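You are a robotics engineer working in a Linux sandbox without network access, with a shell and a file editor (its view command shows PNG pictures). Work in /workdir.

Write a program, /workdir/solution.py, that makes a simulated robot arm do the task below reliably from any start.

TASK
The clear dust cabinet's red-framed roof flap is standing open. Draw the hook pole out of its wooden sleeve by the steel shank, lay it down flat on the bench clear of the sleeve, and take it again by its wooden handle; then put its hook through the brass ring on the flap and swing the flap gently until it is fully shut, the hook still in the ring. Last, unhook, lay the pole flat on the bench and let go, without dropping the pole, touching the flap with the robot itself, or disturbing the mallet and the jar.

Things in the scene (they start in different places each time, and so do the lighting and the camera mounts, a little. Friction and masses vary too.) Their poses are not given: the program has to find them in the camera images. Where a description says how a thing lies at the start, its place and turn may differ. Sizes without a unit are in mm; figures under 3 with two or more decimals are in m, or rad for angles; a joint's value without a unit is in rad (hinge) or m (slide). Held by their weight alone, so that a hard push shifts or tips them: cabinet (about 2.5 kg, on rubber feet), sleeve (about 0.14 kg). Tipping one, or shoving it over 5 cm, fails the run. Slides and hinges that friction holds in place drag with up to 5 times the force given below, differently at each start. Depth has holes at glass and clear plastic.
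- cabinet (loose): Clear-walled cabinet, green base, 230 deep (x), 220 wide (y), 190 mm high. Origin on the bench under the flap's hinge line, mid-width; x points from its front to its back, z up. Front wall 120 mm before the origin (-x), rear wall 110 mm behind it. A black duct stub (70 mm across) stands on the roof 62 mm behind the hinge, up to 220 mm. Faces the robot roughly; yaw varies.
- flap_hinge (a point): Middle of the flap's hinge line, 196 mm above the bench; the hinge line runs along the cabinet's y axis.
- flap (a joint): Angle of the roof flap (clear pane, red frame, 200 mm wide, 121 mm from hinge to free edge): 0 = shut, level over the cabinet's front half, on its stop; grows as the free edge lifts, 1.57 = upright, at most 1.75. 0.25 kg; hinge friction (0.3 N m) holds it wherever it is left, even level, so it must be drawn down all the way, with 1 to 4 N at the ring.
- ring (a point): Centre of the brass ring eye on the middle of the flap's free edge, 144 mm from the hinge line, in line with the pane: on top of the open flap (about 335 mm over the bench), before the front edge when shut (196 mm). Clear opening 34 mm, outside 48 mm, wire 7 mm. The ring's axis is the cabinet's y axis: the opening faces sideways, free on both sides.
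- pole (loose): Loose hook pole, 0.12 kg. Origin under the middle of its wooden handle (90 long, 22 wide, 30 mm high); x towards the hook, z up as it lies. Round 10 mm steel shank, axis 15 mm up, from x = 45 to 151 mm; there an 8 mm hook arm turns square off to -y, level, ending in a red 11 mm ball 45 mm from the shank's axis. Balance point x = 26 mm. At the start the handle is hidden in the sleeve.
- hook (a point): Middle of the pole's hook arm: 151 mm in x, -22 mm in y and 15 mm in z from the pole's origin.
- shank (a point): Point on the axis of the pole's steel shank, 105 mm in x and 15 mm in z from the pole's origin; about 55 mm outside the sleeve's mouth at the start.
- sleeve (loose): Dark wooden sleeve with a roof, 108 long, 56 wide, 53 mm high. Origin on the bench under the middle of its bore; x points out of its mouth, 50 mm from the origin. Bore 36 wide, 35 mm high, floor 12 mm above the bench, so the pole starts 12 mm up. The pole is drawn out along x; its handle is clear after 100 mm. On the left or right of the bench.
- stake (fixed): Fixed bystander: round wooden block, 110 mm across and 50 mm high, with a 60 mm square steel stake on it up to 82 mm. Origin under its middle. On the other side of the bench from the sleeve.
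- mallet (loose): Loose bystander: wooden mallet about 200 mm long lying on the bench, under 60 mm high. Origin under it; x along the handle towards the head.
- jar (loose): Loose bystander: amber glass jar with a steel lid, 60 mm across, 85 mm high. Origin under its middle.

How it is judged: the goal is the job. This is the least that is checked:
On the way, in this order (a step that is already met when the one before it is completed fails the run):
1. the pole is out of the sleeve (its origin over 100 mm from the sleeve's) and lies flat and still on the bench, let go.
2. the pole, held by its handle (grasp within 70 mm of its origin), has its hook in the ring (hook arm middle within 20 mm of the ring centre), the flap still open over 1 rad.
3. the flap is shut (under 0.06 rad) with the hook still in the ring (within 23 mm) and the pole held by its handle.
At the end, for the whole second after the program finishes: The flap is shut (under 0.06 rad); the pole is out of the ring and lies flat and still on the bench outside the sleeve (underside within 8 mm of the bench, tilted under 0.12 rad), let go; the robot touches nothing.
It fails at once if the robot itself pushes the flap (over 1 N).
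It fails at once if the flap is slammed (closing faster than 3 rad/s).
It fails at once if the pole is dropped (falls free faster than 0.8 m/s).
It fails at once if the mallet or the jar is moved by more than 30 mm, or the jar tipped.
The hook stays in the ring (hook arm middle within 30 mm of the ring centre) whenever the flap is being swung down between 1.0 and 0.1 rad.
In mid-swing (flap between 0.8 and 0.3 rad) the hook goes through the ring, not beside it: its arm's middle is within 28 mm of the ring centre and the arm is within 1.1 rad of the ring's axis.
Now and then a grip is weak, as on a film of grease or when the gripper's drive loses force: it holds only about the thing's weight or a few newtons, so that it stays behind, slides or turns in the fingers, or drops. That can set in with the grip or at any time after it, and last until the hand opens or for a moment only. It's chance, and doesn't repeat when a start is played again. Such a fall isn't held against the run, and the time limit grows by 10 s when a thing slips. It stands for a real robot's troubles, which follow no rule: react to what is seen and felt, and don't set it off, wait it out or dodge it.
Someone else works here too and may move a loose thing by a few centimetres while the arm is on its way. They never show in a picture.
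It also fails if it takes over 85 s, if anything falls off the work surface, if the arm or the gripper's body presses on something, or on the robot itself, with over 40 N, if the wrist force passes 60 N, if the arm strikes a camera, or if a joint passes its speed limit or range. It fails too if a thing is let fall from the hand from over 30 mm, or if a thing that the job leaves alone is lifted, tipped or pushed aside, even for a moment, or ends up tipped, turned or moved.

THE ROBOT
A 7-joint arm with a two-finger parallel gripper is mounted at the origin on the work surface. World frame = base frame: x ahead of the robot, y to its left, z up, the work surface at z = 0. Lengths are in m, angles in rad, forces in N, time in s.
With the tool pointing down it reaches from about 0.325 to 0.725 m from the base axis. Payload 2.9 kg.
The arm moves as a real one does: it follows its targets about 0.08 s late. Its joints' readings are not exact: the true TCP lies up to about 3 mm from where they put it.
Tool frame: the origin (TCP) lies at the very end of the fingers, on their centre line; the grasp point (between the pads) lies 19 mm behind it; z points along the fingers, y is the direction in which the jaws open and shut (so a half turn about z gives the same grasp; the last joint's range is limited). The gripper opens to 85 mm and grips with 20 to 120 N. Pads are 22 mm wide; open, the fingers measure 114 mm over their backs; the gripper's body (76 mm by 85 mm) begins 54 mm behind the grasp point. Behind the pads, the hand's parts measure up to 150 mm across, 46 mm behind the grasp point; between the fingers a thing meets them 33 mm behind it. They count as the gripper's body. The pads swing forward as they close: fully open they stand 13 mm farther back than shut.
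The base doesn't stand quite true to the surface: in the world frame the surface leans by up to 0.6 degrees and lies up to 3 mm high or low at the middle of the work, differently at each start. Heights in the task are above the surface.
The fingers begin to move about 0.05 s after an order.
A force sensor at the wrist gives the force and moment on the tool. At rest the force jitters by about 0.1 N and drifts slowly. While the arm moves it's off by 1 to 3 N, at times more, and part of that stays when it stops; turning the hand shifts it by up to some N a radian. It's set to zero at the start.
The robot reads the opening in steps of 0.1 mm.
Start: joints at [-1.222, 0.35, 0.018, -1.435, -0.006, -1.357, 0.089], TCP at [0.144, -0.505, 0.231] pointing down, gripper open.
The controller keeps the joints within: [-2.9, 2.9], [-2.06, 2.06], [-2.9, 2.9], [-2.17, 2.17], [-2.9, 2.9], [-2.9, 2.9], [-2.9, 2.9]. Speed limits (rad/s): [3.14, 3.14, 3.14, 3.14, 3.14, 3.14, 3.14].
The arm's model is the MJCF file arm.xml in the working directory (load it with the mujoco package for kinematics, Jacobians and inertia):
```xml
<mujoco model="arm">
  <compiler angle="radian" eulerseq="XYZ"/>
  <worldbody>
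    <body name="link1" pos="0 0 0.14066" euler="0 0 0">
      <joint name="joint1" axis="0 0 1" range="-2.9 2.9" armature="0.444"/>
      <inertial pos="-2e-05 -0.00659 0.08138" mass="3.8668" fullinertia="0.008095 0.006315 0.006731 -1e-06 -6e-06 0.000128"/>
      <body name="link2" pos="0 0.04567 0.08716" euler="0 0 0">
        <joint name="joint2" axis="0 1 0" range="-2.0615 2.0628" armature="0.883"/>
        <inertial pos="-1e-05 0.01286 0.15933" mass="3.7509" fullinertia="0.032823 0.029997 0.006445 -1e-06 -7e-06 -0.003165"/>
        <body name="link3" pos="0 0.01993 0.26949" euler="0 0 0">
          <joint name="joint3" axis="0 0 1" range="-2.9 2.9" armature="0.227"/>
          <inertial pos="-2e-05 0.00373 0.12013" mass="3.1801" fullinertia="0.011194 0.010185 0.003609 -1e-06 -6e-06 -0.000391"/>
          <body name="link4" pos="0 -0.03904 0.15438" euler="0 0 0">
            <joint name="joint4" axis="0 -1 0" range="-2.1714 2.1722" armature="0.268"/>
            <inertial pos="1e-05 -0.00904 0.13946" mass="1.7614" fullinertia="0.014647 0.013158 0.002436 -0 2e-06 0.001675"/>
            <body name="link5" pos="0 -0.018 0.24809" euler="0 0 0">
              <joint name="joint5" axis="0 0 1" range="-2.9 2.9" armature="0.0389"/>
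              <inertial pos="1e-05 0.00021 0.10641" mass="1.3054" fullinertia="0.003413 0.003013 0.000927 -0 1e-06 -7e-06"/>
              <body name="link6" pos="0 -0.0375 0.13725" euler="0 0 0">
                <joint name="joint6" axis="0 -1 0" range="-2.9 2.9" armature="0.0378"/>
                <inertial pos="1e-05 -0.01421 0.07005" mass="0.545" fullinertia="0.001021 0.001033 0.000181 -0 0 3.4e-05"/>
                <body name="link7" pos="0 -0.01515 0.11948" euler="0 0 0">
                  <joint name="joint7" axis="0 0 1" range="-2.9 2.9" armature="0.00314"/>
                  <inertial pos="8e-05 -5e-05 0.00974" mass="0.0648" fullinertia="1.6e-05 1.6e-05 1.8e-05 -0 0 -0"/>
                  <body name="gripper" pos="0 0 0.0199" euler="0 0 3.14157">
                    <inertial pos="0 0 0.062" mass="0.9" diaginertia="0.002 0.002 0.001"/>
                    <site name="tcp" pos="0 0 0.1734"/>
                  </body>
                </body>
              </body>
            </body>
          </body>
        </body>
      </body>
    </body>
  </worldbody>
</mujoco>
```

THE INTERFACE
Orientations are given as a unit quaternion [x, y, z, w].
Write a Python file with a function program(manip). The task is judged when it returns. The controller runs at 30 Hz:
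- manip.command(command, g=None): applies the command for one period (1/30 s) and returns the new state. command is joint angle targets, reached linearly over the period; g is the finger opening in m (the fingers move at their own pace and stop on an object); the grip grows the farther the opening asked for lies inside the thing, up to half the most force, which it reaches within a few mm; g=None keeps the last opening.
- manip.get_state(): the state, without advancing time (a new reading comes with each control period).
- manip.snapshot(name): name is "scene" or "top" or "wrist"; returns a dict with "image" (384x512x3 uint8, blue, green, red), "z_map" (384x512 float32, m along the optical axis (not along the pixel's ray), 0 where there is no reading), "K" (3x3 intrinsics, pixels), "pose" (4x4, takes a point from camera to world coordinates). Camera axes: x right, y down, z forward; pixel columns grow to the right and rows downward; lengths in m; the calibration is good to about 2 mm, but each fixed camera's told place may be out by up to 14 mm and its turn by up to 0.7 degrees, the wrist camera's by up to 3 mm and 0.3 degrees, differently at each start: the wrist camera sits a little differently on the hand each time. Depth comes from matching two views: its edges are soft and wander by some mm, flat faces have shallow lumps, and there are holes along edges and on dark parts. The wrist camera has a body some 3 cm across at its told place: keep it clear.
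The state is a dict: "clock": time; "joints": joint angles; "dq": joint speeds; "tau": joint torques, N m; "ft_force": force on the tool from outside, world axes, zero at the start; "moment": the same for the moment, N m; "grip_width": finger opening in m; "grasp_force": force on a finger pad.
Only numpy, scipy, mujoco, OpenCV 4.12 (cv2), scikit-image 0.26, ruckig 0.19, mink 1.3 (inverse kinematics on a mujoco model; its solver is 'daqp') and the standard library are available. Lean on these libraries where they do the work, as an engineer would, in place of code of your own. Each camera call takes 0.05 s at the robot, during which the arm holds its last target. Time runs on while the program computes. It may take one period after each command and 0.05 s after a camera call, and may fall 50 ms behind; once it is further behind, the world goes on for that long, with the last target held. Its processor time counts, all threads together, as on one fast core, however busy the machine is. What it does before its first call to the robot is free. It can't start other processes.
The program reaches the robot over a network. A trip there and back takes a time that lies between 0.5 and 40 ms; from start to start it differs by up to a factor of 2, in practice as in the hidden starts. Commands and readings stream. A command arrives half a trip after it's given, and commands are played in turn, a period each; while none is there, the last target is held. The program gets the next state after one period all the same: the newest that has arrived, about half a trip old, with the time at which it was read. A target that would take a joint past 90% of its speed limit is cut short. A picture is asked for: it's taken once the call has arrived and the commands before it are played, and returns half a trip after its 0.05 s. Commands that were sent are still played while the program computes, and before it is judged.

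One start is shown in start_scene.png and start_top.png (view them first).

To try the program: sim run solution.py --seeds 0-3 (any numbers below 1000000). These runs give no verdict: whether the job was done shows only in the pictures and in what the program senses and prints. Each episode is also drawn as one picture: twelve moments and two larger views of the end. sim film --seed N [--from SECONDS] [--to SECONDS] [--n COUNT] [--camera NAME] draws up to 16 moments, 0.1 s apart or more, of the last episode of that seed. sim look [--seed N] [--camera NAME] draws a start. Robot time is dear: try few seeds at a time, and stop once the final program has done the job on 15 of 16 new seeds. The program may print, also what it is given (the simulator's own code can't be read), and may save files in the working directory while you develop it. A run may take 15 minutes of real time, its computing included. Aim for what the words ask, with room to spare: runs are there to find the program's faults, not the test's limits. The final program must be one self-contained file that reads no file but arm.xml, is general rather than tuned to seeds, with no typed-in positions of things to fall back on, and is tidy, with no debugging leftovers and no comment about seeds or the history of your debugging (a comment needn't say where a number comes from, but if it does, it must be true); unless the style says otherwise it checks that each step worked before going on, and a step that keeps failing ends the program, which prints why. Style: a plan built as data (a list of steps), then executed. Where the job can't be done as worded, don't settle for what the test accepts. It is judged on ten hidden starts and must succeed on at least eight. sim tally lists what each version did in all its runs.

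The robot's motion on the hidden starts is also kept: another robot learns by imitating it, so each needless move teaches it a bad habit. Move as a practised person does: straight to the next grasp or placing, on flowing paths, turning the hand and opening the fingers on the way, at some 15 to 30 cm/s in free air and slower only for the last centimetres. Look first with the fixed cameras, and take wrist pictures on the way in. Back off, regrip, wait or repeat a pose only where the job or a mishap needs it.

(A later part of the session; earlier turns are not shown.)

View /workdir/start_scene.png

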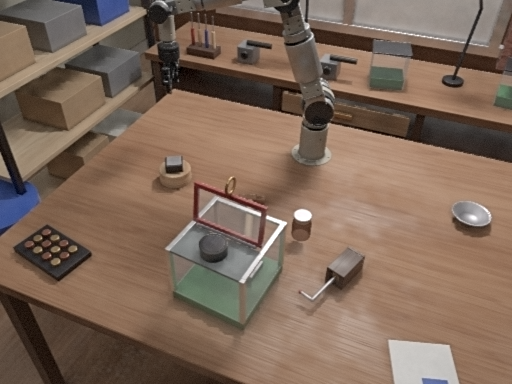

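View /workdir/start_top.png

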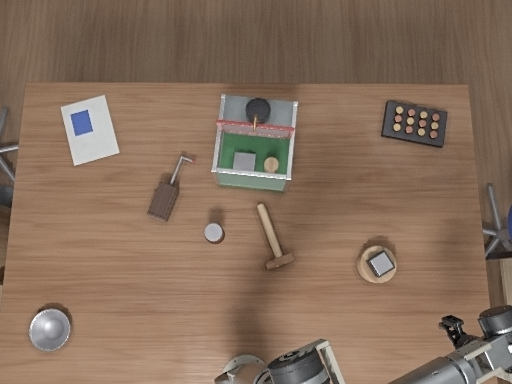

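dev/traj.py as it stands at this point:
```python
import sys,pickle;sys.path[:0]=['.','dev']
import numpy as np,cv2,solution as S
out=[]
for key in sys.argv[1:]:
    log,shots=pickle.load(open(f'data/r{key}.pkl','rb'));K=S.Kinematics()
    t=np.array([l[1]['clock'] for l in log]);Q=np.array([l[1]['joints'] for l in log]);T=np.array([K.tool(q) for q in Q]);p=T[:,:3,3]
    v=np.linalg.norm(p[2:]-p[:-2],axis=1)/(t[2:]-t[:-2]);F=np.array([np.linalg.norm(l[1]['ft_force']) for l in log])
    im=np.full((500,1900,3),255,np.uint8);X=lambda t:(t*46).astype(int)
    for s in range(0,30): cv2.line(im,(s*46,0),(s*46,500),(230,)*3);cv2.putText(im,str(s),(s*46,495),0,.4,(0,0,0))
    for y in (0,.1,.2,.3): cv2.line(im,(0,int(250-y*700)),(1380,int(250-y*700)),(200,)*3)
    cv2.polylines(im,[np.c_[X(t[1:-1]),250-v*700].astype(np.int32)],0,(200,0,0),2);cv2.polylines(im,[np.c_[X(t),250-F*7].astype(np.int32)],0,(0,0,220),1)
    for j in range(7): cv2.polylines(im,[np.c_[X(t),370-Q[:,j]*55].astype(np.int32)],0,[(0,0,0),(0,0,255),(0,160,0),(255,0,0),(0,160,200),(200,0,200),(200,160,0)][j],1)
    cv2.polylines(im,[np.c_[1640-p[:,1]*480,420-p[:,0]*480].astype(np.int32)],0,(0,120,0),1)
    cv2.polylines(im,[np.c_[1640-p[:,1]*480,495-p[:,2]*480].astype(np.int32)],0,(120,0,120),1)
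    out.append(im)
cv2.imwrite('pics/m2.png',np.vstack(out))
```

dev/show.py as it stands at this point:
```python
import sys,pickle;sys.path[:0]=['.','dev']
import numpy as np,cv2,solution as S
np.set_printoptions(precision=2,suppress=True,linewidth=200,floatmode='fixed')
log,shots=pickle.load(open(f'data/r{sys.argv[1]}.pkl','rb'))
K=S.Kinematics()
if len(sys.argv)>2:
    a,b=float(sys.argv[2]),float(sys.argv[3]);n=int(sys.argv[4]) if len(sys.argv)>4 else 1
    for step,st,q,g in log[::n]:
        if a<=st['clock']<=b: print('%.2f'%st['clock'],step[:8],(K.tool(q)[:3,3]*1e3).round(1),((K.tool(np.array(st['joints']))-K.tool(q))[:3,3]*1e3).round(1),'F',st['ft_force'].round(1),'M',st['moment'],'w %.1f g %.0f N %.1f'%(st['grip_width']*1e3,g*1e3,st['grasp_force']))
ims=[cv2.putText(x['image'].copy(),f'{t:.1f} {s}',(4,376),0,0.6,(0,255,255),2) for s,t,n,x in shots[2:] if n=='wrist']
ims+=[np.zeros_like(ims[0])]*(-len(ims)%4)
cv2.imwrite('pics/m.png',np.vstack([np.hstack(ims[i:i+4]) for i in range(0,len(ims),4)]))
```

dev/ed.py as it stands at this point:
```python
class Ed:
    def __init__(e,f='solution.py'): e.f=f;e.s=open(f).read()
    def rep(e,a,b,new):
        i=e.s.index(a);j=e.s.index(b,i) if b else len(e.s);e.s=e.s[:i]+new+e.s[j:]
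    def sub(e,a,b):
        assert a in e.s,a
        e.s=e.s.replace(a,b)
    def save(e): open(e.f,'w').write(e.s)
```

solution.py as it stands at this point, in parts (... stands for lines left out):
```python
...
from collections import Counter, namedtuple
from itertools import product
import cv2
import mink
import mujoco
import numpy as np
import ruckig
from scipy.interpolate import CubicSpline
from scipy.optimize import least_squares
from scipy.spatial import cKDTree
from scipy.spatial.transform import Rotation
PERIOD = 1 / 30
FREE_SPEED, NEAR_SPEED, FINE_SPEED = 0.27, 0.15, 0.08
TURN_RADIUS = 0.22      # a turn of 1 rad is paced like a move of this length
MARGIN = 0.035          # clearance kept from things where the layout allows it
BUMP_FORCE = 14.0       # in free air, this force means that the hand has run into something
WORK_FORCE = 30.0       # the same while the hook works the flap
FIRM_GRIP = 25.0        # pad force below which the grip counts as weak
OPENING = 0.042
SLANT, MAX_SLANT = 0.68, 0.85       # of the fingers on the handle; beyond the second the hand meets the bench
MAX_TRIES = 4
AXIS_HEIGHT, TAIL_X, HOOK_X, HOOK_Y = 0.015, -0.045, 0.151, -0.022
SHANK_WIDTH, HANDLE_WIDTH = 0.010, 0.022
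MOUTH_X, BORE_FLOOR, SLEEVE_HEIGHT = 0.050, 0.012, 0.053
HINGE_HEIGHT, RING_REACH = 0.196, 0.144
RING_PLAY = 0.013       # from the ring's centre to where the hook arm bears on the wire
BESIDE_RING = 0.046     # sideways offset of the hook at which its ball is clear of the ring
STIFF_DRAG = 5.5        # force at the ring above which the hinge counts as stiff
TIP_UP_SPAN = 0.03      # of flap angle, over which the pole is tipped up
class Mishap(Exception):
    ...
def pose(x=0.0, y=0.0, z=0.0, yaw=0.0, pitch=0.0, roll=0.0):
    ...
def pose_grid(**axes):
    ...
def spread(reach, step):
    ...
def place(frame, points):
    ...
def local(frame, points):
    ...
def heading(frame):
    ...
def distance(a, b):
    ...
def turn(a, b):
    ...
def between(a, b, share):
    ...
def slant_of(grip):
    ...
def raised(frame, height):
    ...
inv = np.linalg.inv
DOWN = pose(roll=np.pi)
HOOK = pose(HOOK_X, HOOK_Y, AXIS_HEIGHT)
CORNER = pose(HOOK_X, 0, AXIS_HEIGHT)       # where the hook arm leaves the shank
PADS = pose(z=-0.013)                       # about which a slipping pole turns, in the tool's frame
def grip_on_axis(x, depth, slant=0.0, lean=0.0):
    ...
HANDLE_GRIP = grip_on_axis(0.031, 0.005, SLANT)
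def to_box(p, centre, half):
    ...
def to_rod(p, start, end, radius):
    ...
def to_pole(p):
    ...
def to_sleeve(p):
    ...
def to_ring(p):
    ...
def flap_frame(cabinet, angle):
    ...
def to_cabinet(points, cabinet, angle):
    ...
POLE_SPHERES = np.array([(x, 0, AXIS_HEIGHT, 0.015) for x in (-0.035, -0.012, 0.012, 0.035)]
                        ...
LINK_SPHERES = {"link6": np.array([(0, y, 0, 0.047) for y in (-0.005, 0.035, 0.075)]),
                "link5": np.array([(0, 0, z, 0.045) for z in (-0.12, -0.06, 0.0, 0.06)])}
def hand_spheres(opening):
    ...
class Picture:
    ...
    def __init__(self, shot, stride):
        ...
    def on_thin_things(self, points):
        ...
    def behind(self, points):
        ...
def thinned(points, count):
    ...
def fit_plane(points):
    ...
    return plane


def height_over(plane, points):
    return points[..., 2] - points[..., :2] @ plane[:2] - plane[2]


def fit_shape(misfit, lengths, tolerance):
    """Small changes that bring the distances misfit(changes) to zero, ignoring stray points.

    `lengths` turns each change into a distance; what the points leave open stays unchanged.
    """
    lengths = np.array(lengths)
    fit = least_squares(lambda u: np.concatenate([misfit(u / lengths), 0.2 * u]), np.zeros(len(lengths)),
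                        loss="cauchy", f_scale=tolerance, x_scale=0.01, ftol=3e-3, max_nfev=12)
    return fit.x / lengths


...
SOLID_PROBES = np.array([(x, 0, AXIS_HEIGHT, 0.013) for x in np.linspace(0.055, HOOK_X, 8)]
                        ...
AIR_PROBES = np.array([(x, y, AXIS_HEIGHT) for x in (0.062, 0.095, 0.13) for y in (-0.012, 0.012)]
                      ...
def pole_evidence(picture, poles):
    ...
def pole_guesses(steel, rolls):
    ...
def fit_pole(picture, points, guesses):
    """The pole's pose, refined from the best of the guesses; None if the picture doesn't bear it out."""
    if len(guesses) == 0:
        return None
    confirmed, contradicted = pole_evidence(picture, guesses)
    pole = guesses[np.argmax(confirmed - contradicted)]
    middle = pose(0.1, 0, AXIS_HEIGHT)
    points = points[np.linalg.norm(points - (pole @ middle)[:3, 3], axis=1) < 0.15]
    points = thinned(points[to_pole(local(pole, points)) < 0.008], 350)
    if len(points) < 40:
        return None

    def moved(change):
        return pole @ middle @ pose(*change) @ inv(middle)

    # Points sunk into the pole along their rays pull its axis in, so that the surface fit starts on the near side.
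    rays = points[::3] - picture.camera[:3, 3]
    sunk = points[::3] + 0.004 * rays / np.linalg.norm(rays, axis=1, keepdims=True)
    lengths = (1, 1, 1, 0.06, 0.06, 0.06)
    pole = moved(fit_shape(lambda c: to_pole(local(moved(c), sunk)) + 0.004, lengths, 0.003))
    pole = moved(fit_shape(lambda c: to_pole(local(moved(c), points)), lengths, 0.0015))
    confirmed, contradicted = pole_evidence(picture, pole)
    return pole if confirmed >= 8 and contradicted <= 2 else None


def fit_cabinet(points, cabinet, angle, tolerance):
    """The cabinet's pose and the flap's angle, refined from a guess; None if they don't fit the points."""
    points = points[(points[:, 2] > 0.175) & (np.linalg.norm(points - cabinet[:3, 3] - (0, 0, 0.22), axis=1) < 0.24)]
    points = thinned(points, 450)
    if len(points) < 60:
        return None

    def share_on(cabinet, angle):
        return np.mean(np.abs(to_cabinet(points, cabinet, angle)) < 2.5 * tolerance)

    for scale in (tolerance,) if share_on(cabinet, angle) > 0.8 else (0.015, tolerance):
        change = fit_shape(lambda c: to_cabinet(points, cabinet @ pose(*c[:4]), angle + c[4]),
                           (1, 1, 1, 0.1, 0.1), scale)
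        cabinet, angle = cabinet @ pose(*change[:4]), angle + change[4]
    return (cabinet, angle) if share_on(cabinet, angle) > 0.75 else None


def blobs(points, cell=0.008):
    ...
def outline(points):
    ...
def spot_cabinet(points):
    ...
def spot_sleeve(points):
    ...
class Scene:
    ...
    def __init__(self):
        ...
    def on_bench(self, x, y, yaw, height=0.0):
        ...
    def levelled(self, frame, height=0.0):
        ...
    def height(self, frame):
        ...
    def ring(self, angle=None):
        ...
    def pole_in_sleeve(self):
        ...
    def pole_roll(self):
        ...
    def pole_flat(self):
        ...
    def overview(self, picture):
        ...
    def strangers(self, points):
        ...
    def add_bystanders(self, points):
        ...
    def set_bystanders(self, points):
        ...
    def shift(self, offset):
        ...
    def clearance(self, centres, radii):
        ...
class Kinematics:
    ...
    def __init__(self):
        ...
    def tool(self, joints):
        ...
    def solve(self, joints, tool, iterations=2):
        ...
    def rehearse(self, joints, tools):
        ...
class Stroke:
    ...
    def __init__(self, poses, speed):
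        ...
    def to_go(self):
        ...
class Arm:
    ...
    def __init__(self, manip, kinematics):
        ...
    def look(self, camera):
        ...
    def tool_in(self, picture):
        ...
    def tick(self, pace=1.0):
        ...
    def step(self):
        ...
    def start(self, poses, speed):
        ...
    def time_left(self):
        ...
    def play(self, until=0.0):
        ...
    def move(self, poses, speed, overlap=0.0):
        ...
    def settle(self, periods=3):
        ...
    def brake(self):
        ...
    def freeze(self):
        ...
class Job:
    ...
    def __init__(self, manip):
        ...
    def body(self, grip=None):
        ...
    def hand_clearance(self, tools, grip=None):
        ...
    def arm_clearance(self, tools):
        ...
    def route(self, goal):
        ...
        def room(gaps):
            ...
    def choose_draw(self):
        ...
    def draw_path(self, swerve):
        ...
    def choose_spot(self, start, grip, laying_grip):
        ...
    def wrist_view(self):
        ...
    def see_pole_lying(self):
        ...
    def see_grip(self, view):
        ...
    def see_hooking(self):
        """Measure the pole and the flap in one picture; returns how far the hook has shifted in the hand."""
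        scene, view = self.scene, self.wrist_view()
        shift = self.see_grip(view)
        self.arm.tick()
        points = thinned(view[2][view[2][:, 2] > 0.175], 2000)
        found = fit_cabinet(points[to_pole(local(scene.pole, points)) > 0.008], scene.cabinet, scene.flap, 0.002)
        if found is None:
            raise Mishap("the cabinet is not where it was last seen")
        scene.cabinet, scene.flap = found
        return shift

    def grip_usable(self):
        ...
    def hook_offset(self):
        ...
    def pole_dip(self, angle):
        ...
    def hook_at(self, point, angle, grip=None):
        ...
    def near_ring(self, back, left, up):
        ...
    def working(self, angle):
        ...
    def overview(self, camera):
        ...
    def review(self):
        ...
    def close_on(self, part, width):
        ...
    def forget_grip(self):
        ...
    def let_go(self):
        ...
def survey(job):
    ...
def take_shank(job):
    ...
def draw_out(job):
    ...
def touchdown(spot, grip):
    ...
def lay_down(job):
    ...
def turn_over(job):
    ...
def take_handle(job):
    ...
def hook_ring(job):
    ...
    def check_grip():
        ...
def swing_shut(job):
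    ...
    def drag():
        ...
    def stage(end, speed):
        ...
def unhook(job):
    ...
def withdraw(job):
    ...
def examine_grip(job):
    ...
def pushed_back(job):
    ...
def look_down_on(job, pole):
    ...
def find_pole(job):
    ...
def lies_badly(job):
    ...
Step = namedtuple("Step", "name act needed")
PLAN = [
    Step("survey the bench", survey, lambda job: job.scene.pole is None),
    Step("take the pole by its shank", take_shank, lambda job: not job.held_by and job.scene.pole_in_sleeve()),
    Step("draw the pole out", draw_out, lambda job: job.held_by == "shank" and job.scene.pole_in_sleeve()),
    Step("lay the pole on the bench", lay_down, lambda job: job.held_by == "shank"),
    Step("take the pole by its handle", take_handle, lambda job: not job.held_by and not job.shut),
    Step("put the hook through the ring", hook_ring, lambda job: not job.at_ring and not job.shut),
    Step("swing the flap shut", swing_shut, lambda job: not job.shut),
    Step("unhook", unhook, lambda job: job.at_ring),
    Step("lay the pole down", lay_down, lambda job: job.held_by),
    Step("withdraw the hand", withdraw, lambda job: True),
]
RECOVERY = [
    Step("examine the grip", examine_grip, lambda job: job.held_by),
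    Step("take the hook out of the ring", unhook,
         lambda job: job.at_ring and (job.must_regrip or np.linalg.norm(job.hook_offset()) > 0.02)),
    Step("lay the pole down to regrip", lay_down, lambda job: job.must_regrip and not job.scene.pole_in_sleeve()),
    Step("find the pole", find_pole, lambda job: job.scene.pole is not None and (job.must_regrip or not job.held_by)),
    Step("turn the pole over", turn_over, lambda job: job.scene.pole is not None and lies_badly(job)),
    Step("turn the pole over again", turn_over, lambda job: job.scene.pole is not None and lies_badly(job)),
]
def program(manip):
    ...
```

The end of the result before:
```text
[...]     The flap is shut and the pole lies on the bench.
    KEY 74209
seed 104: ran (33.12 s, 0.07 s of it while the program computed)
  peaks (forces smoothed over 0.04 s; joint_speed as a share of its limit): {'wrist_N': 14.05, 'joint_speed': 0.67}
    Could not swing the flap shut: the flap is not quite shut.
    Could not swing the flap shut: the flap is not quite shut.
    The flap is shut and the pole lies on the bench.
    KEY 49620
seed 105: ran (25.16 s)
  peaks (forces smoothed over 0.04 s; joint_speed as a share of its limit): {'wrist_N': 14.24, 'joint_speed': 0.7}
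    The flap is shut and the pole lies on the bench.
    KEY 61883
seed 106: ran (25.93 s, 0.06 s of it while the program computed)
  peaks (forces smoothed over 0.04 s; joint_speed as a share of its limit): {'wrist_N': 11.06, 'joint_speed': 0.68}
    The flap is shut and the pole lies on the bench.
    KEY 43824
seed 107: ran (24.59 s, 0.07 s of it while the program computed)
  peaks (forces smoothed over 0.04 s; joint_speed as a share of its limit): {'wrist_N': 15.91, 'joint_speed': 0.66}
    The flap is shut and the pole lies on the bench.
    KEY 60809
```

```bash
cd /workdir; awk '/^seed .*ran/{print} /swing the flap/{p=1} /lay the pole down/{p=0} p' /tmp/a.txt | cut -c1-140; python dev/traj.py 49620 60809 61883; python dev/show.py 49620
```

View /workdir/pics/m2.png

View /workdir/pics/m.png

```text
seed 100: ran (23.04 s, 0.05 s of it while the program computed)
    13.44 swing the flap shut
      14.01 grip at [34.   0.1 12. ] rpy deg [  0.7 -39.    0.1] shift 0.3
      14.11 cab [636.6  18.9  -3.8] yaw -0.165 flap 1.547 hook [  6.4   0.7 -12. ] F [ 3.7 -0.1  1.4]
      14.81 grip at [34.2  0.3 12. ] rpy deg [  0.5 -38.8  -0.1] shift 0.4
      14.91 cab [635.9  17.8  -3.7] yaw -0.163 flap 1.105 hook [  8.1   2.4 -10.7] F [2.3 0.7 2.9]
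      15.54 grip at [34.1  0.3 12. ] rpy deg [  0.9 -38.9  -0.1] shift 0.3
      15.64 cab [636.1  16.8  -2.2] yaw -0.168 flap 0.640 hook [ -0.2   1.6 -12. ] F [2.2 0.  1.3]
      16.71 grip at [33.6 -0.  11.9] rpy deg [  1.1 -38.7   0.3] shift 0.8
      16.80 cab [636.3  17.4  -1.4] yaw -0.166 flap 0.001 hook [  1.6  -1.6 -12.3] F [0.2 0.1 6.6]
    16.80 unhook
seed 101: ran (24.37 s, 0.05 s of it while the program computed)
    13.30 swing the flap shut
      13.90 grip at [32.7  0.7 15.4] rpy deg [  0.9 -38.1   0.4] shift 2.0
      14.00 cab [716.8 -35.8  -2.2] yaw -0.308 flap 1.295 hook [  3.6   4.1 -13. ] F [ 5.3 -1.6  2.3]
      15.03 grip at [33.   0.6 15.3] rpy deg [  1.1 -38.2   0.6] shift 0.4
      15.13 cab [716.1 -36.8  -3.2] yaw -0.310 flap 0.745 hook [ -2.1  -1.2 -12.2] F [ 5.  -1.6  1.5]
      17.40 grip at [32.5  0.7 15.3] rpy deg [  0.6 -37.9   0.8] shift 0.8
      17.50 cab [717.6 -36.2  -1.5] yaw -0.310 flap -0.002 hook [  3.    2.8 -12.7] F [-2.2 -0.4  8.7]
    17.50 unhook
seed 102: ran (25.55 s, 0.12 s of it while the program computed)
    14.63 swing the flap shut
      15.23 grip at [32.5  0.1 15.9] rpy deg [  2.3 -38.5   0.7] shift 1.9
      15.34 cab [705.4  20.   -3.8] yaw 0.433 flap 1.384 hook [ 5.   9.2 -1.3] F [4.7 3.  3.5]
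      15.94 grip at [32.6 -0.5 16.1] rpy deg [  0.8 -37.9   0.4] shift 1.1
      16.06 cab [704.7  21.2  -3.6] yaw 0.431 flap 1.175 hook [  4.9   3.8 -13.1] F [4.2 2.5 4.6]
      16.59 grip at [32.4 -0.6 15.8] rpy deg [  1.8 -38.1   0.8] shift 0.5
      16.71 cab [704.5  20.7  -3.9] yaw 0.437 flap 0.702 hook [ -0.8   1.9 -12.5] F [3.9 2.4 3.4]
      19.18 grip at [32.  -0.3 15.6] rpy deg [  0.7 -36.6   0.2] shift 3.1
      19.28 cab [703.5  21.   -4.2] yaw 0.433 flap -0.008 hook [  2.2  -7.  -12.7] F [-0.9  0.3  8.4]
    19.28 unhook
seed 103: ran (22.18 s)
    12.62 swing the flap shut
      13.22 grip at [34.   1.6 12.2] rpy deg [  0.4 -38.8   0.3] shift 0.5
      13.32 cab [702.  -19.7  -4.8] yaw -0.018 flap 1.485 hook [  5.8   4.2 -12.4] F [2.  0.5 1.8]
      13.99 grip at [34.   1.7 12.3] rpy deg [  0.6 -38.8   0.3] shift 0.1
      14.10 cab [701.6 -19.2  -4.6] yaw -0.012 flap 1.071 hook [  7.3   3.8 -11.1] F [0.7 0.6 1.2]
      14.70 grip at [33.6  1.3 12.3] rpy deg [  1.8 -38.8   0.7] shift 0.5
      14.80 cab [701.7 -20.   -4. ] yaw -0.019 flap 0.640 hook [ -0.9   2.2 -11.7] F [1.6 0.5 0.5]
      15.90 grip at [33.9  1.6 12.1] rpy deg [  0.7 -38.7   0.3] shift 0.4
      16.00 cab [702.  -20.2  -3.1] yaw -0.019 flap -0.004 hook [  0.9  -3.3 -12.4] F [-1.   0.8  6.6]
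    16.00 unhook
seed 104: ran (33.12 s, 0.07 s of it while the program computed)
    14.21 swing the flap shut
      14.81 grip at [34.  -0.5 10.9] rpy deg [  0.5 -38.5   0.1] shift 1.5
      14.92 cab [630.  -33.1  -3.6] yaw -0.347 flap 1.352 hook [  4.1   0.5 -13.8] F [ 5.2 -1.6  3.5]
      15.72 grip at [33.8 -0.4 11. ] rpy deg [  0.5 -38.6   0.1] shift 0.3
      15.82 cab [630.  -33.1  -3.8] yaw -0.342 flap 0.871 hook [  1.4   1.2 -12.6] F [ 4.9 -1.7  2.2]
      18.35 grip at [33.  -0.2 10.9] rpy deg [  0.4 -38.    0.4] shift 1.5
      18.45 cab [629.4 -33.9   9.3] yaw -0.352 flap -0.002 hook [  3.4   4.5 -22.6] F [-2.1 -0.4 10. ]
    Could not swing the flap shut: the flap is not quite shut.
    18.45 examine the grip
      18.45 grip at [32.9 -0.5 10.9] rpy deg [  0.7 -38.    0.5] shift 0.3
      18.55 cab [629.6 -33.6   9.4] yaw -0.351 flap -0.003 hook [  3.5   4.6 -22.6] F [-1.8 -0.4  9.4]
    18.55 take the hook out of the ring
    19.55 put the hook through the ring
      19.98 grip at [33.9 -0.2 11. ] rpy deg [  0.4 -38.9  -0.1] shift 2.2
      20.08 cab [626.4 -36.    8.2] yaw -0.390 flap -0.019 hook [-23.2  53.   53.7] F [-0.4 -0.1 -0.8]
      20.65 grip at [33.4 -0.3 11. ] rpy deg [  0.5 -38.8   0.2] shift 0.5
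      20.76 cab [629.7 -33.2   8.2] yaw -0.365 flap -0.014 hook [-6.9 50.8 16.7] F [ 0.1  0.5 -1.7]
      21.46 grip at [33.1  0.  11. ] rpy deg [  0.8 -38.8  -0. ] shift 0.5
      21.56 cab [629.3 -34.3   9.3] yaw -0.353 flap -0.002 hook [ 0.6 10.4 -3.3] F [-0.4  0.4 -1.5]
    21.56 swing the flap shut
      22.76 grip at [33.4 -0.1 10.9] rpy deg [  0.5 -38.7  -0. ] shift 0.4
      22.86 cab [629.3 -34.2   9.4] yaw -0.351 flap -0.001 hook [  4.7   2.2 -21.7] F [-0.8  0.2  0.8]
    Could not swing the flap shut: the flap is not quite shut.
    22.86 examine the grip
      22.86 grip at [33.2 -0.4 11.1] rpy deg [  1.2 -38.6   0.4] shift 0.4
      22.96 cab [629.2 -34.4   9.4] yaw -0.351 flap -0.001 hook [  4.8   2.  -21.6] F [-0.7  0.2  0.8]
    22.96 take the hook out of the ring
    23.96 put the hook through the ring
      24.39 grip at [33.3 -0.4 11.1] rpy deg [  1.2 -38.8   0.4] shift 0.3
      24.49 cab [624.7 -36.6   7. ] yaw -0.398 flap -0.036 hook [-19.6  51.6  58.7] F [-0.1  0.7 -0.6]
      25.09 grip at [33.7 -0.5 11.1] rpy deg [  0.7 -38.8   0.4] shift 0.5
      25.20 cab [630.8 -31.7  -0.3] yaw -0.363 flap 0.028 hook [-7.1 47.8 14.3] F [-0.1  0.4 -1.9]
      25.93 grip at [33.  -0.2 10.9] rpy deg [  0.7 -38.9   0. ] shift 0.8
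      26.03 cab [630.3 -33.7  -0.4] yaw -0.347 flap -0.003 hook [ 0.1 10.6  3.6] F [-0.1 -0.3 -0.7]
    26.03 swing the flap shut
      26.80 grip at [33.7 -0.1 10.9] rpy deg [  1.  -38.4   0.2] shift 1.4
      26.90 cab [630.6 -33.8  -0.9] yaw -0.348 flap -0.001 hook [  3.2   0.3 -11.6] F [-2.1  0.1  5.8]
    26.90 unhook
seed 105: ran (25.16 s)
    14.38 swing the flap shut
      14.98 grip at [33.7  3.2 11. ] rpy deg [  0.3 -38.7  -0.6] shift 1.3
      15.09 cab [649.2  17.7   0.8] yaw 0.068 flap 1.349 hook [  5.   2. -13.] F [ 4.5 -0.4  2.2]
      15.96 grip at [33.6  2.8 10.8] rpy deg [  0.5 -38.8  -0.2] shift 0.2
      16.07 cab [649.3  18.3   0.6] yaw 0.075 flap 0.843 hook [ -0.1   2.1 -12.5] F [4.5 0.1 1.3]
      18.54 grip at [33.1  2.6 10.9] rpy deg [  0.9 -38.4   0.1] shift 1.1
      18.66 cab [650.   18.3   2.7] yaw 0.070 flap -0.008 hook [  3.1   1.2 -12. ] F [-3.2 -0.5 12.4]
    18.66 unhook
seed 106: ran (25.93 s, 0.06 s of it while the program computed)
    15.13 swing the flap shut
      15.70 grip at [34.2  0.6 11.7] rpy deg [  0.7 -38.9  -0.2] shift 0.8
      15.81 cab [662.4   9.5   0.3] yaw -0.223 flap 1.557 hook [  3.8  -1.8 -13.6] F [ 4.4 -1.1  1. ]
      16.34 grip at [34.2  0.8 11.5] rpy deg [  0.4 -38.6  -0.1] shift 0.6
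      16.45 cab [662.5  10.7   0.7] yaw -0.228 flap 1.213 hook [  5.9  -2.1 -12.6] F [ 2.6 -2.2  1.9]
      16.98 grip at [34.1  0.8 11.5] rpy deg [  0.8 -38.8  -0.2] shift 0.2
      17.09 cab [661.6   7.4  -0. ] yaw -0.218 flap 0.755 hook [  0.3   5.2 -12.6] F [ 3.  -1.4  2.2]
      19.56 grip at [33.5  0.9 11.6] rpy deg [  1.3 -38.1   0.1] shift 1.5
      19.67 cab [663.3   8.    2.1] yaw -0.224 flap -0.011 hook [  1.1   2.2 -12.4] F [-1.  -0.9  9.3]
    19.67 unhook
seed 107: ran (24.59 s, 0.07 s of it while the program computed)
    13.97 swing the flap shut
      14.57 grip at [34.1  1.6 11.4] rpy deg [  0.9 -38.7  -0.9] shift 1.5
      14.67 cab [645.3  31.   -3.5] yaw -0.101 flap 1.381 hook [  4.8   1.2 -13.3] F [6.7 0.  2.1]
      15.57 grip at [34.1  1.1 11.5] rpy deg [ -0.  -38.5  -0.5] shift 0.3
      15.67 cab [644.7  30.   -3.8] yaw -0.097 flap 0.841 hook [ -0.    2.6 -11.6] F [ 5.6 -0.   2.8]
      18.20 grip at [33.4  1.4 11.3] rpy deg [ -0.  -38.4  -0.4] shift 0.8
      18.31 cab [644.7  29.8  -2.2] yaw -0.104 flap -0.004 hook [  3.    4.5 -12.5] F [-3.5  0.5  9.9]
    18.31 unhook
```

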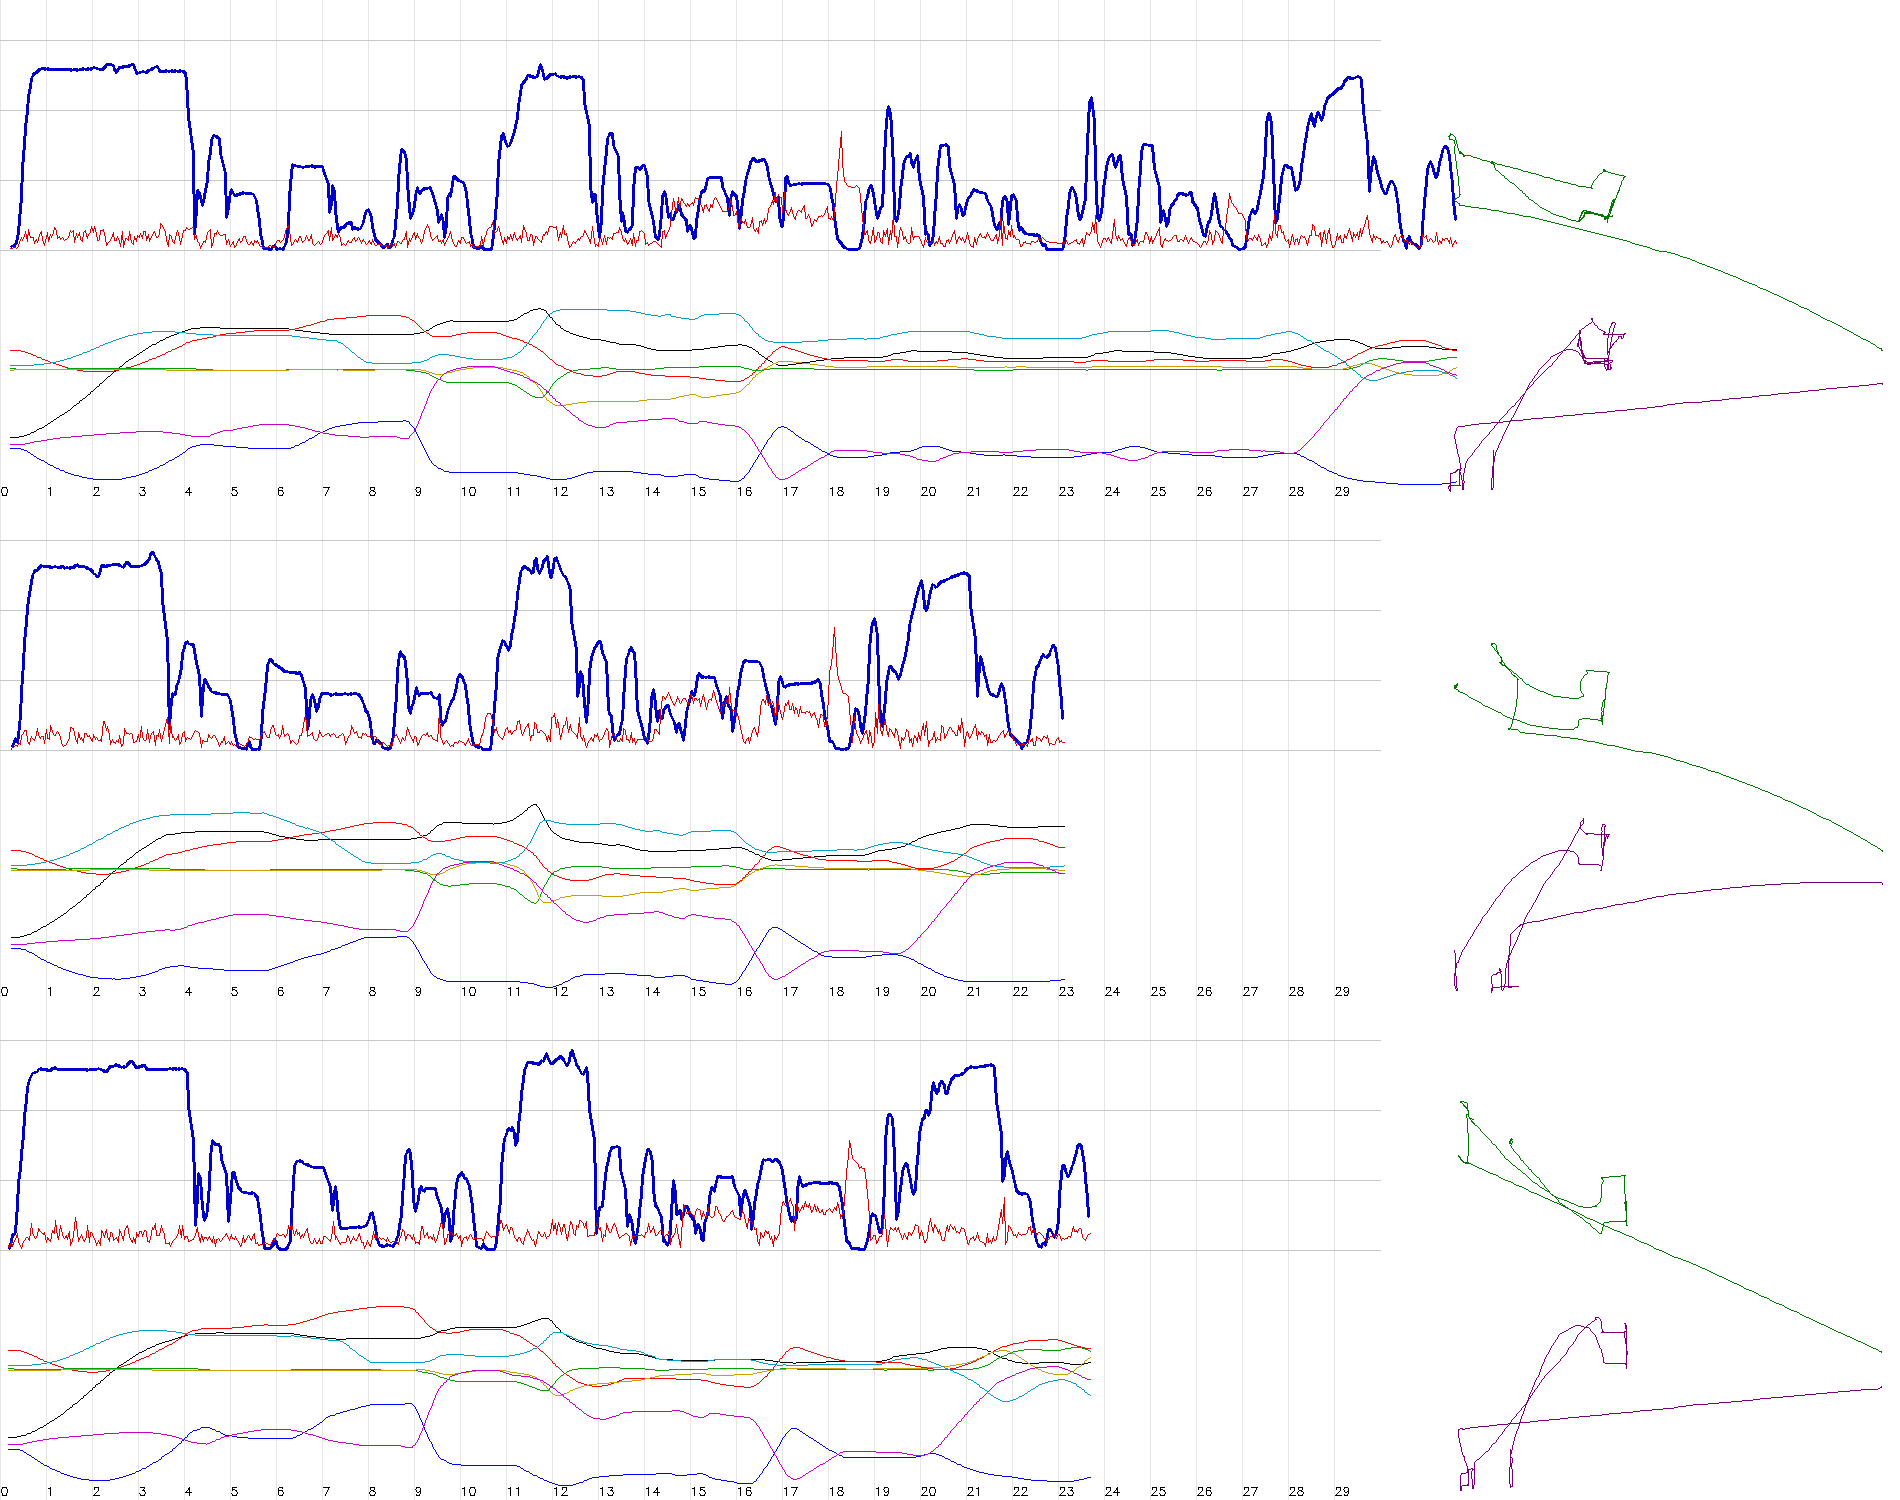

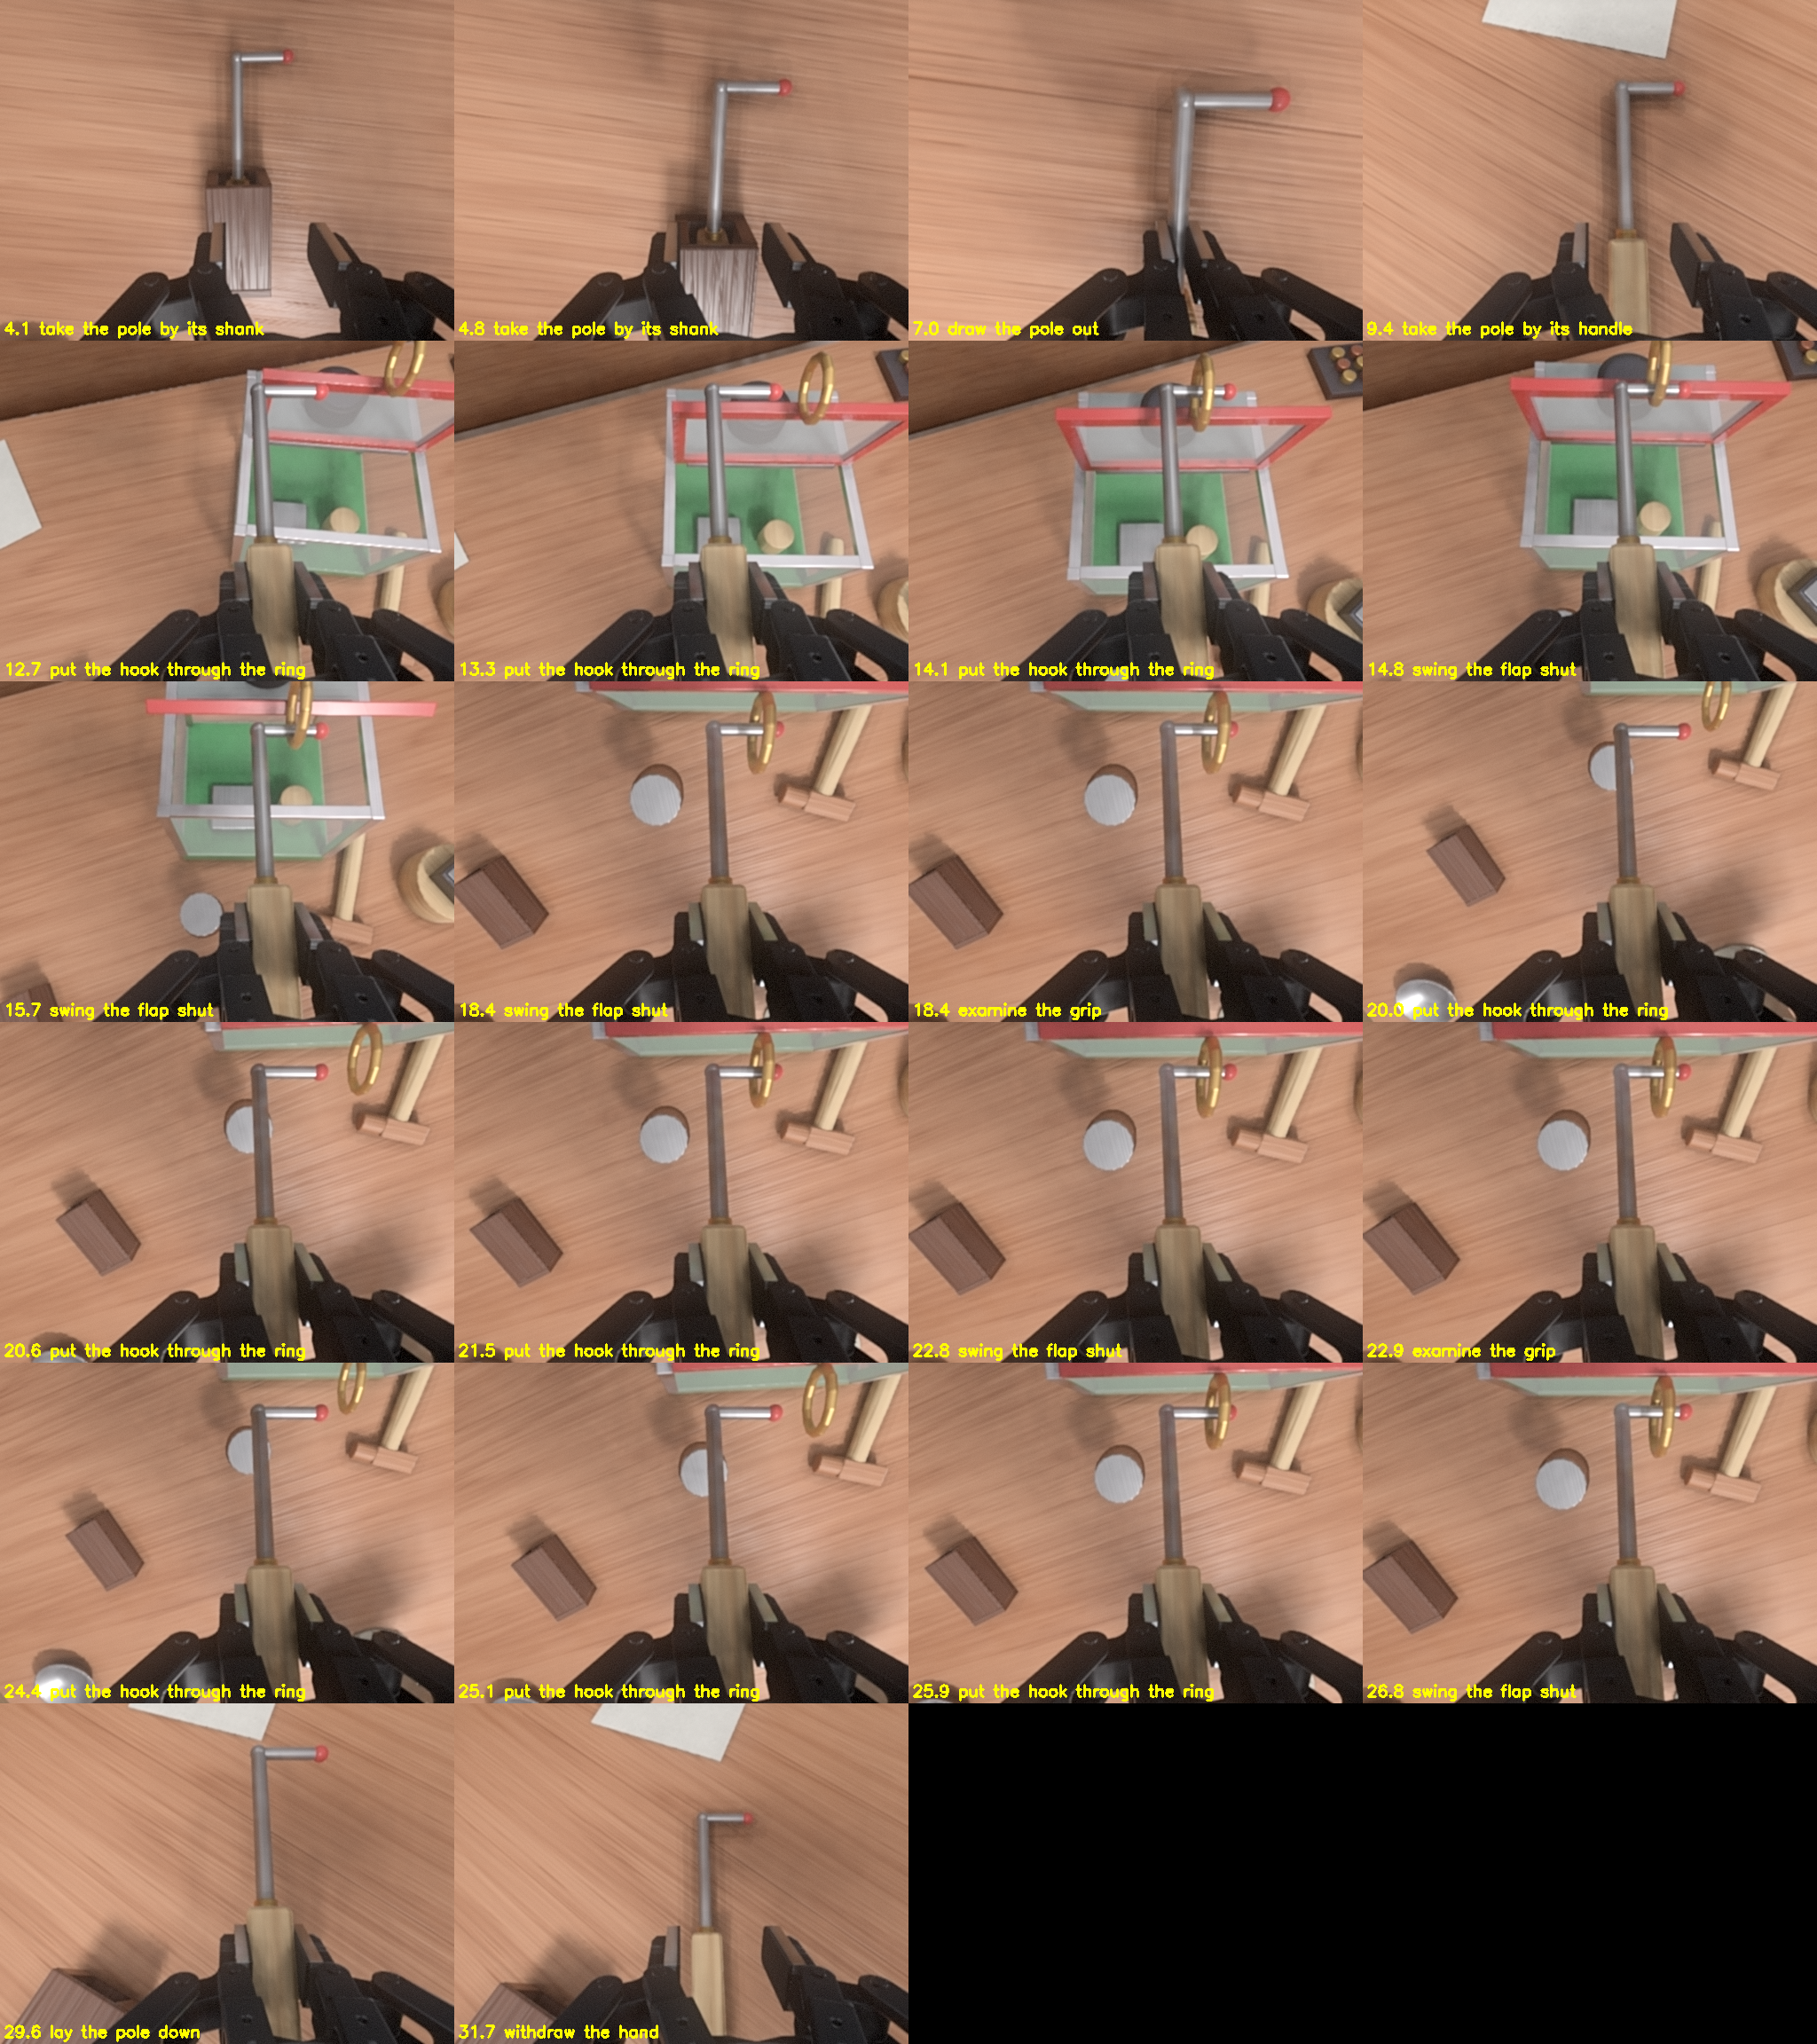

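```bash
cd /workdir; cat > dev/replay.py <<'E'
import sys,pickle,re,time;sys.path[:0]=['.','dev']
import numpy as np,solution as S
np.set_printoptions(precision=1,suppress=True,linewidth=200)
class M:
    def __init__(s,st,x): s.st=st;s.x=x
    def get_state(s): return s.st
    def snapshot(s,n): return s.x
    def command(s,q,g): return s.st
r=np.random.default_rng(0);bad=tot=0;T=[]
for blk in open('/tmp/a.txt').read().split('seed ')[1:]:
    k=re.search(r'KEY (\d+)',blk)
    if not k: continue
    log,shots=pickle.load(open(f'data/r{k.group(1)}.pkl','rb'));m=M(log[0][1],shots[0][3]);job=S.Job(m);sc=job.scene
    cabs=re.findall(r'cab \[(.*?)\] yaw (\S+) flap (\S+)',blk);pics=[x for s,t,n,x in shots if n=='wrist' and s.startswith(('put','swing','exam'))]
    c=S.pose(*np.array(cabs[2][0].split(),float)/1e3,yaw=float(cabs[2][1]));out=[]
    for i,(x,cb) in enumerate(zip(pics,cabs)):
        m.x=x;res=[]
        for n in range(10):
            big=i<2;u=r.uniform(-1,1,5)*((.045,.045,.008,.18,.15) if big else (.003,.003,.003,.01,.1))
            sc.cabinet=c@S.pose(*u[:4]);sc.flap=max(float(cb[2])+u[4],0);job.grip=S.HANDLE_GRIP;t=time.time()
            try: job.see_hooking();res.append(np.r_[sc.ring()[:3,3],sc.flap*.144])
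            except S.Mishap as e: res.append(np.full(4,np.nan))
            T.append(time.time()-t)
        res=np.array(res);e=np.linalg.norm(res-np.nanmedian(res,0),axis=1);b=(~(e<.003)).sum();bad+=b;tot+=10;out.append(f'{np.nanmedian(res[:,3])/.144:.3f}:{b}/{np.isnan(e).sum()}')
    print(blk[:3],*out)
print(bad,tot,np.percentile(T,[50,95])*1e3)
E
python dev/replay.py
python - <<'E'
import sys;sys.path.insert(0,'dev')
from ed import Ed
e=Ed()
e.rep('def fit_shape','# Probes','''def fit_shape(to_shape, points, camera, lengths, tolerances):
    """The small changes to a shape that put the points on the side of it that faces the camera.

    to_shape(points, changes) gives signed distances, and `lengths` turns each change into a distance.
    Stray points are ignored, and what the points leave open stays unchanged.
    """
    lengths, moves = np.array(lengths), np.zeros(len(lengths))
    rays = points - camera[:3, 3]
    sunk = points + 0.003 * rays / np.linalg.norm(rays, axis=1, keepdims=True)
    # Points sunk along their rays draw the middle of a thin part in, and can't settle on its far side.
    for sample, depth, tolerance in [*((sunk[::2], 0.003, t) for t in tolerances[:-1]), (points, 0.0, tolerances[-1])]:
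        moves = least_squares(lambda u: np.concatenate([to_shape(sample, u / lengths) + depth, 0.2 * u]), moves + 1e-4,
                              loss="cauchy", f_scale=tolerance, method="dogbox", ftol=5e-3, max_nfev=10).x
    return moves / lengths


'''.replace('method="dogbox", ','x_scale=0.01, ').replace('''        moves = least_squares(lambda u: np.concatenate([to_shape(sample, u / lengths) + depth, 0.2 * u]), moves + 1e-4,
                              loss="cauchy", f_scale=tolerance, x_scale=0.01, ftol=5e-3, max_nfev=10).x
''','''        def misfit(more):
            return np.concatenate([to_shape(sample, (moves + more) / lengths) + depth, 0.2 * (moves + more)])
        moves = moves + least_squares(misfit, np.zeros(len(moves)), loss="cauchy", f_scale=tolerance,
                                      x_scale=0.01, ftol=5e-3, max_nfev=10).x
'''))
e.rep("    # Points sunk into the pole along","    confirmed, contradicted = pole_evidence(picture, pole)\n","""    pole = moved(fit_shape(lambda p, change: to_pole(local(moved(change), p)), points, picture.camera,
                           (1, 1, 1, 0.06, 0.06, 0.06), (0.003, 0.0015)))
""")
e.rep('def fit_cabinet','def blobs','''def fit_cabinet(points, camera, cabinet, angle, tolerance):
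    """The cabinet's pose and the flap's angle, refined from a guess; None if they don't fit the points."""
    points = points[(points[:, 2] > 0.175) & (np.linalg.norm(points - cabinet[:3, 3] - (0, 0, 0.22), axis=1) < 0.24)]
    points = thinned(points, 400)
    if len(points) < 60:
        return None

    def to_moved(p, change):
        return to_cabinet(p, cabinet @ pose(*change[:4]), angle + change[4])

    for tolerances in ((2 * tolerance, tolerance), (0.02, 2 * tolerance, tolerance)):
        if len(tolerances) == 3 or np.median(np.abs(to_moved(points, np.zeros(5)))) < 3 * tolerance:
            change = fit_shape(to_moved, points, camera, (1, 1, 1, 0.1, 0.1), tolerances)
            if np.mean(np.abs(to_moved(points, change)) < 2 * tolerance) > 0.85:
                return cabinet @ pose(*change[:4]), angle + change[4]
    return None


''')
e.sub("fit_cabinet(points[to_pole(local(scene.pole, points)) > 0.008], scene.cabinet, scene.flap, 0.002)","fit_cabinet(points[to_pole(local(scene.pole, points)) > 0.008], view[0].camera,\n                            scene.cabinet, scene.flap, 0.002)")
e.save()
E
python dev/replay.py
```

```text
100 1.658:6/0 1.656:4/0 1.654:3/0 1.547:2/0 1.104:0/0 0.640:3/0 0.001:4/0
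101 1.364:3/0 1.365:3/0 1.364:0/0 1.296:0/0 0.746:0/0 -0.003:3/0
102 1.526:7/0 1.527:5/0 1.528:4/0 1.465:4/0 1.175:0/0 0.701:0/0 -0.008:3/0
103 1.604:7/0 1.608:7/0 1.596:2/0 1.484:2/0 1.071:0/0 0.640:0/0 -0.004:2/0
104 1.417:5/0 1.417:3/0 1.413:1/0 1.351:1/0 0.875:0/0 -0.002:5/0 -0.002:5/0 0.031:5/0 0.000:3/0 -0.002:0/0 -0.001:4/0 -0.002:3/0 0.021:1/0 0.014:10/0 -0.003:3/0 -0.001:4/0
105 1.425:3/0 1.433:6/0 1.422:0/0 1.349:3/0 0.844:0/0 -0.007:2/0
106 1.638:8/0 1.638:8/0 1.638:2/0 1.557:4/0 1.213:4/0 0.755:0/0 -0.011:3/0
107 1.476:8/0 1.458:6/0 1.454:2/0 1.381:1/0 0.842:0/0 -0.004:2/0
189 620 [61.6 88.5]
100 1.653:0/0 1.652:0/0 1.655:0/0 1.547:0/0 1.107:0/0 0.639:0/0 0.002:0/0
101 1.364:0/0 1.365:0/0 1.364:0/0 1.297:0/0 0.746:0/0 -0.005:0/0
102 1.528:0/0 1.528:0/0 1.527:3/0 1.466:0/0 1.176:0/0 0.702:0/0 -0.007:0/0
103 1.598:0/0 1.598:0/0 1.596:0/0 1.486:0/0 1.073:0/0 0.641:0/0 -0.007:0/0
104 1.415:0/0 1.413:0/0 1.413:0/0 1.352:0/0 0.877:0/0 -0.004:0/0 -0.001:0/0 0.022:1/0 0.000:0/0 -0.002:0/0 -0.002:0/0 -0.001:0/0 0.020:0/0 -0.001:0/0 -0.003:0/0 -0.001:0/0
105 1.424:0/0 1.421:0/0 1.421:0/0 1.349:0/0 0.848:0/0 -0.009:0/0
106 1.636:0/0 1.637:0/0 1.639:0/0 1.557:0/0 1.213:0/0 0.755:0/0 -0.011:0/0
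107 1.459:0/0 1.455:0/0 1.453:0/0 1.381:0/0 0.841:0/0 -0.004:0/0
4 620 [66.9 90.4]
```

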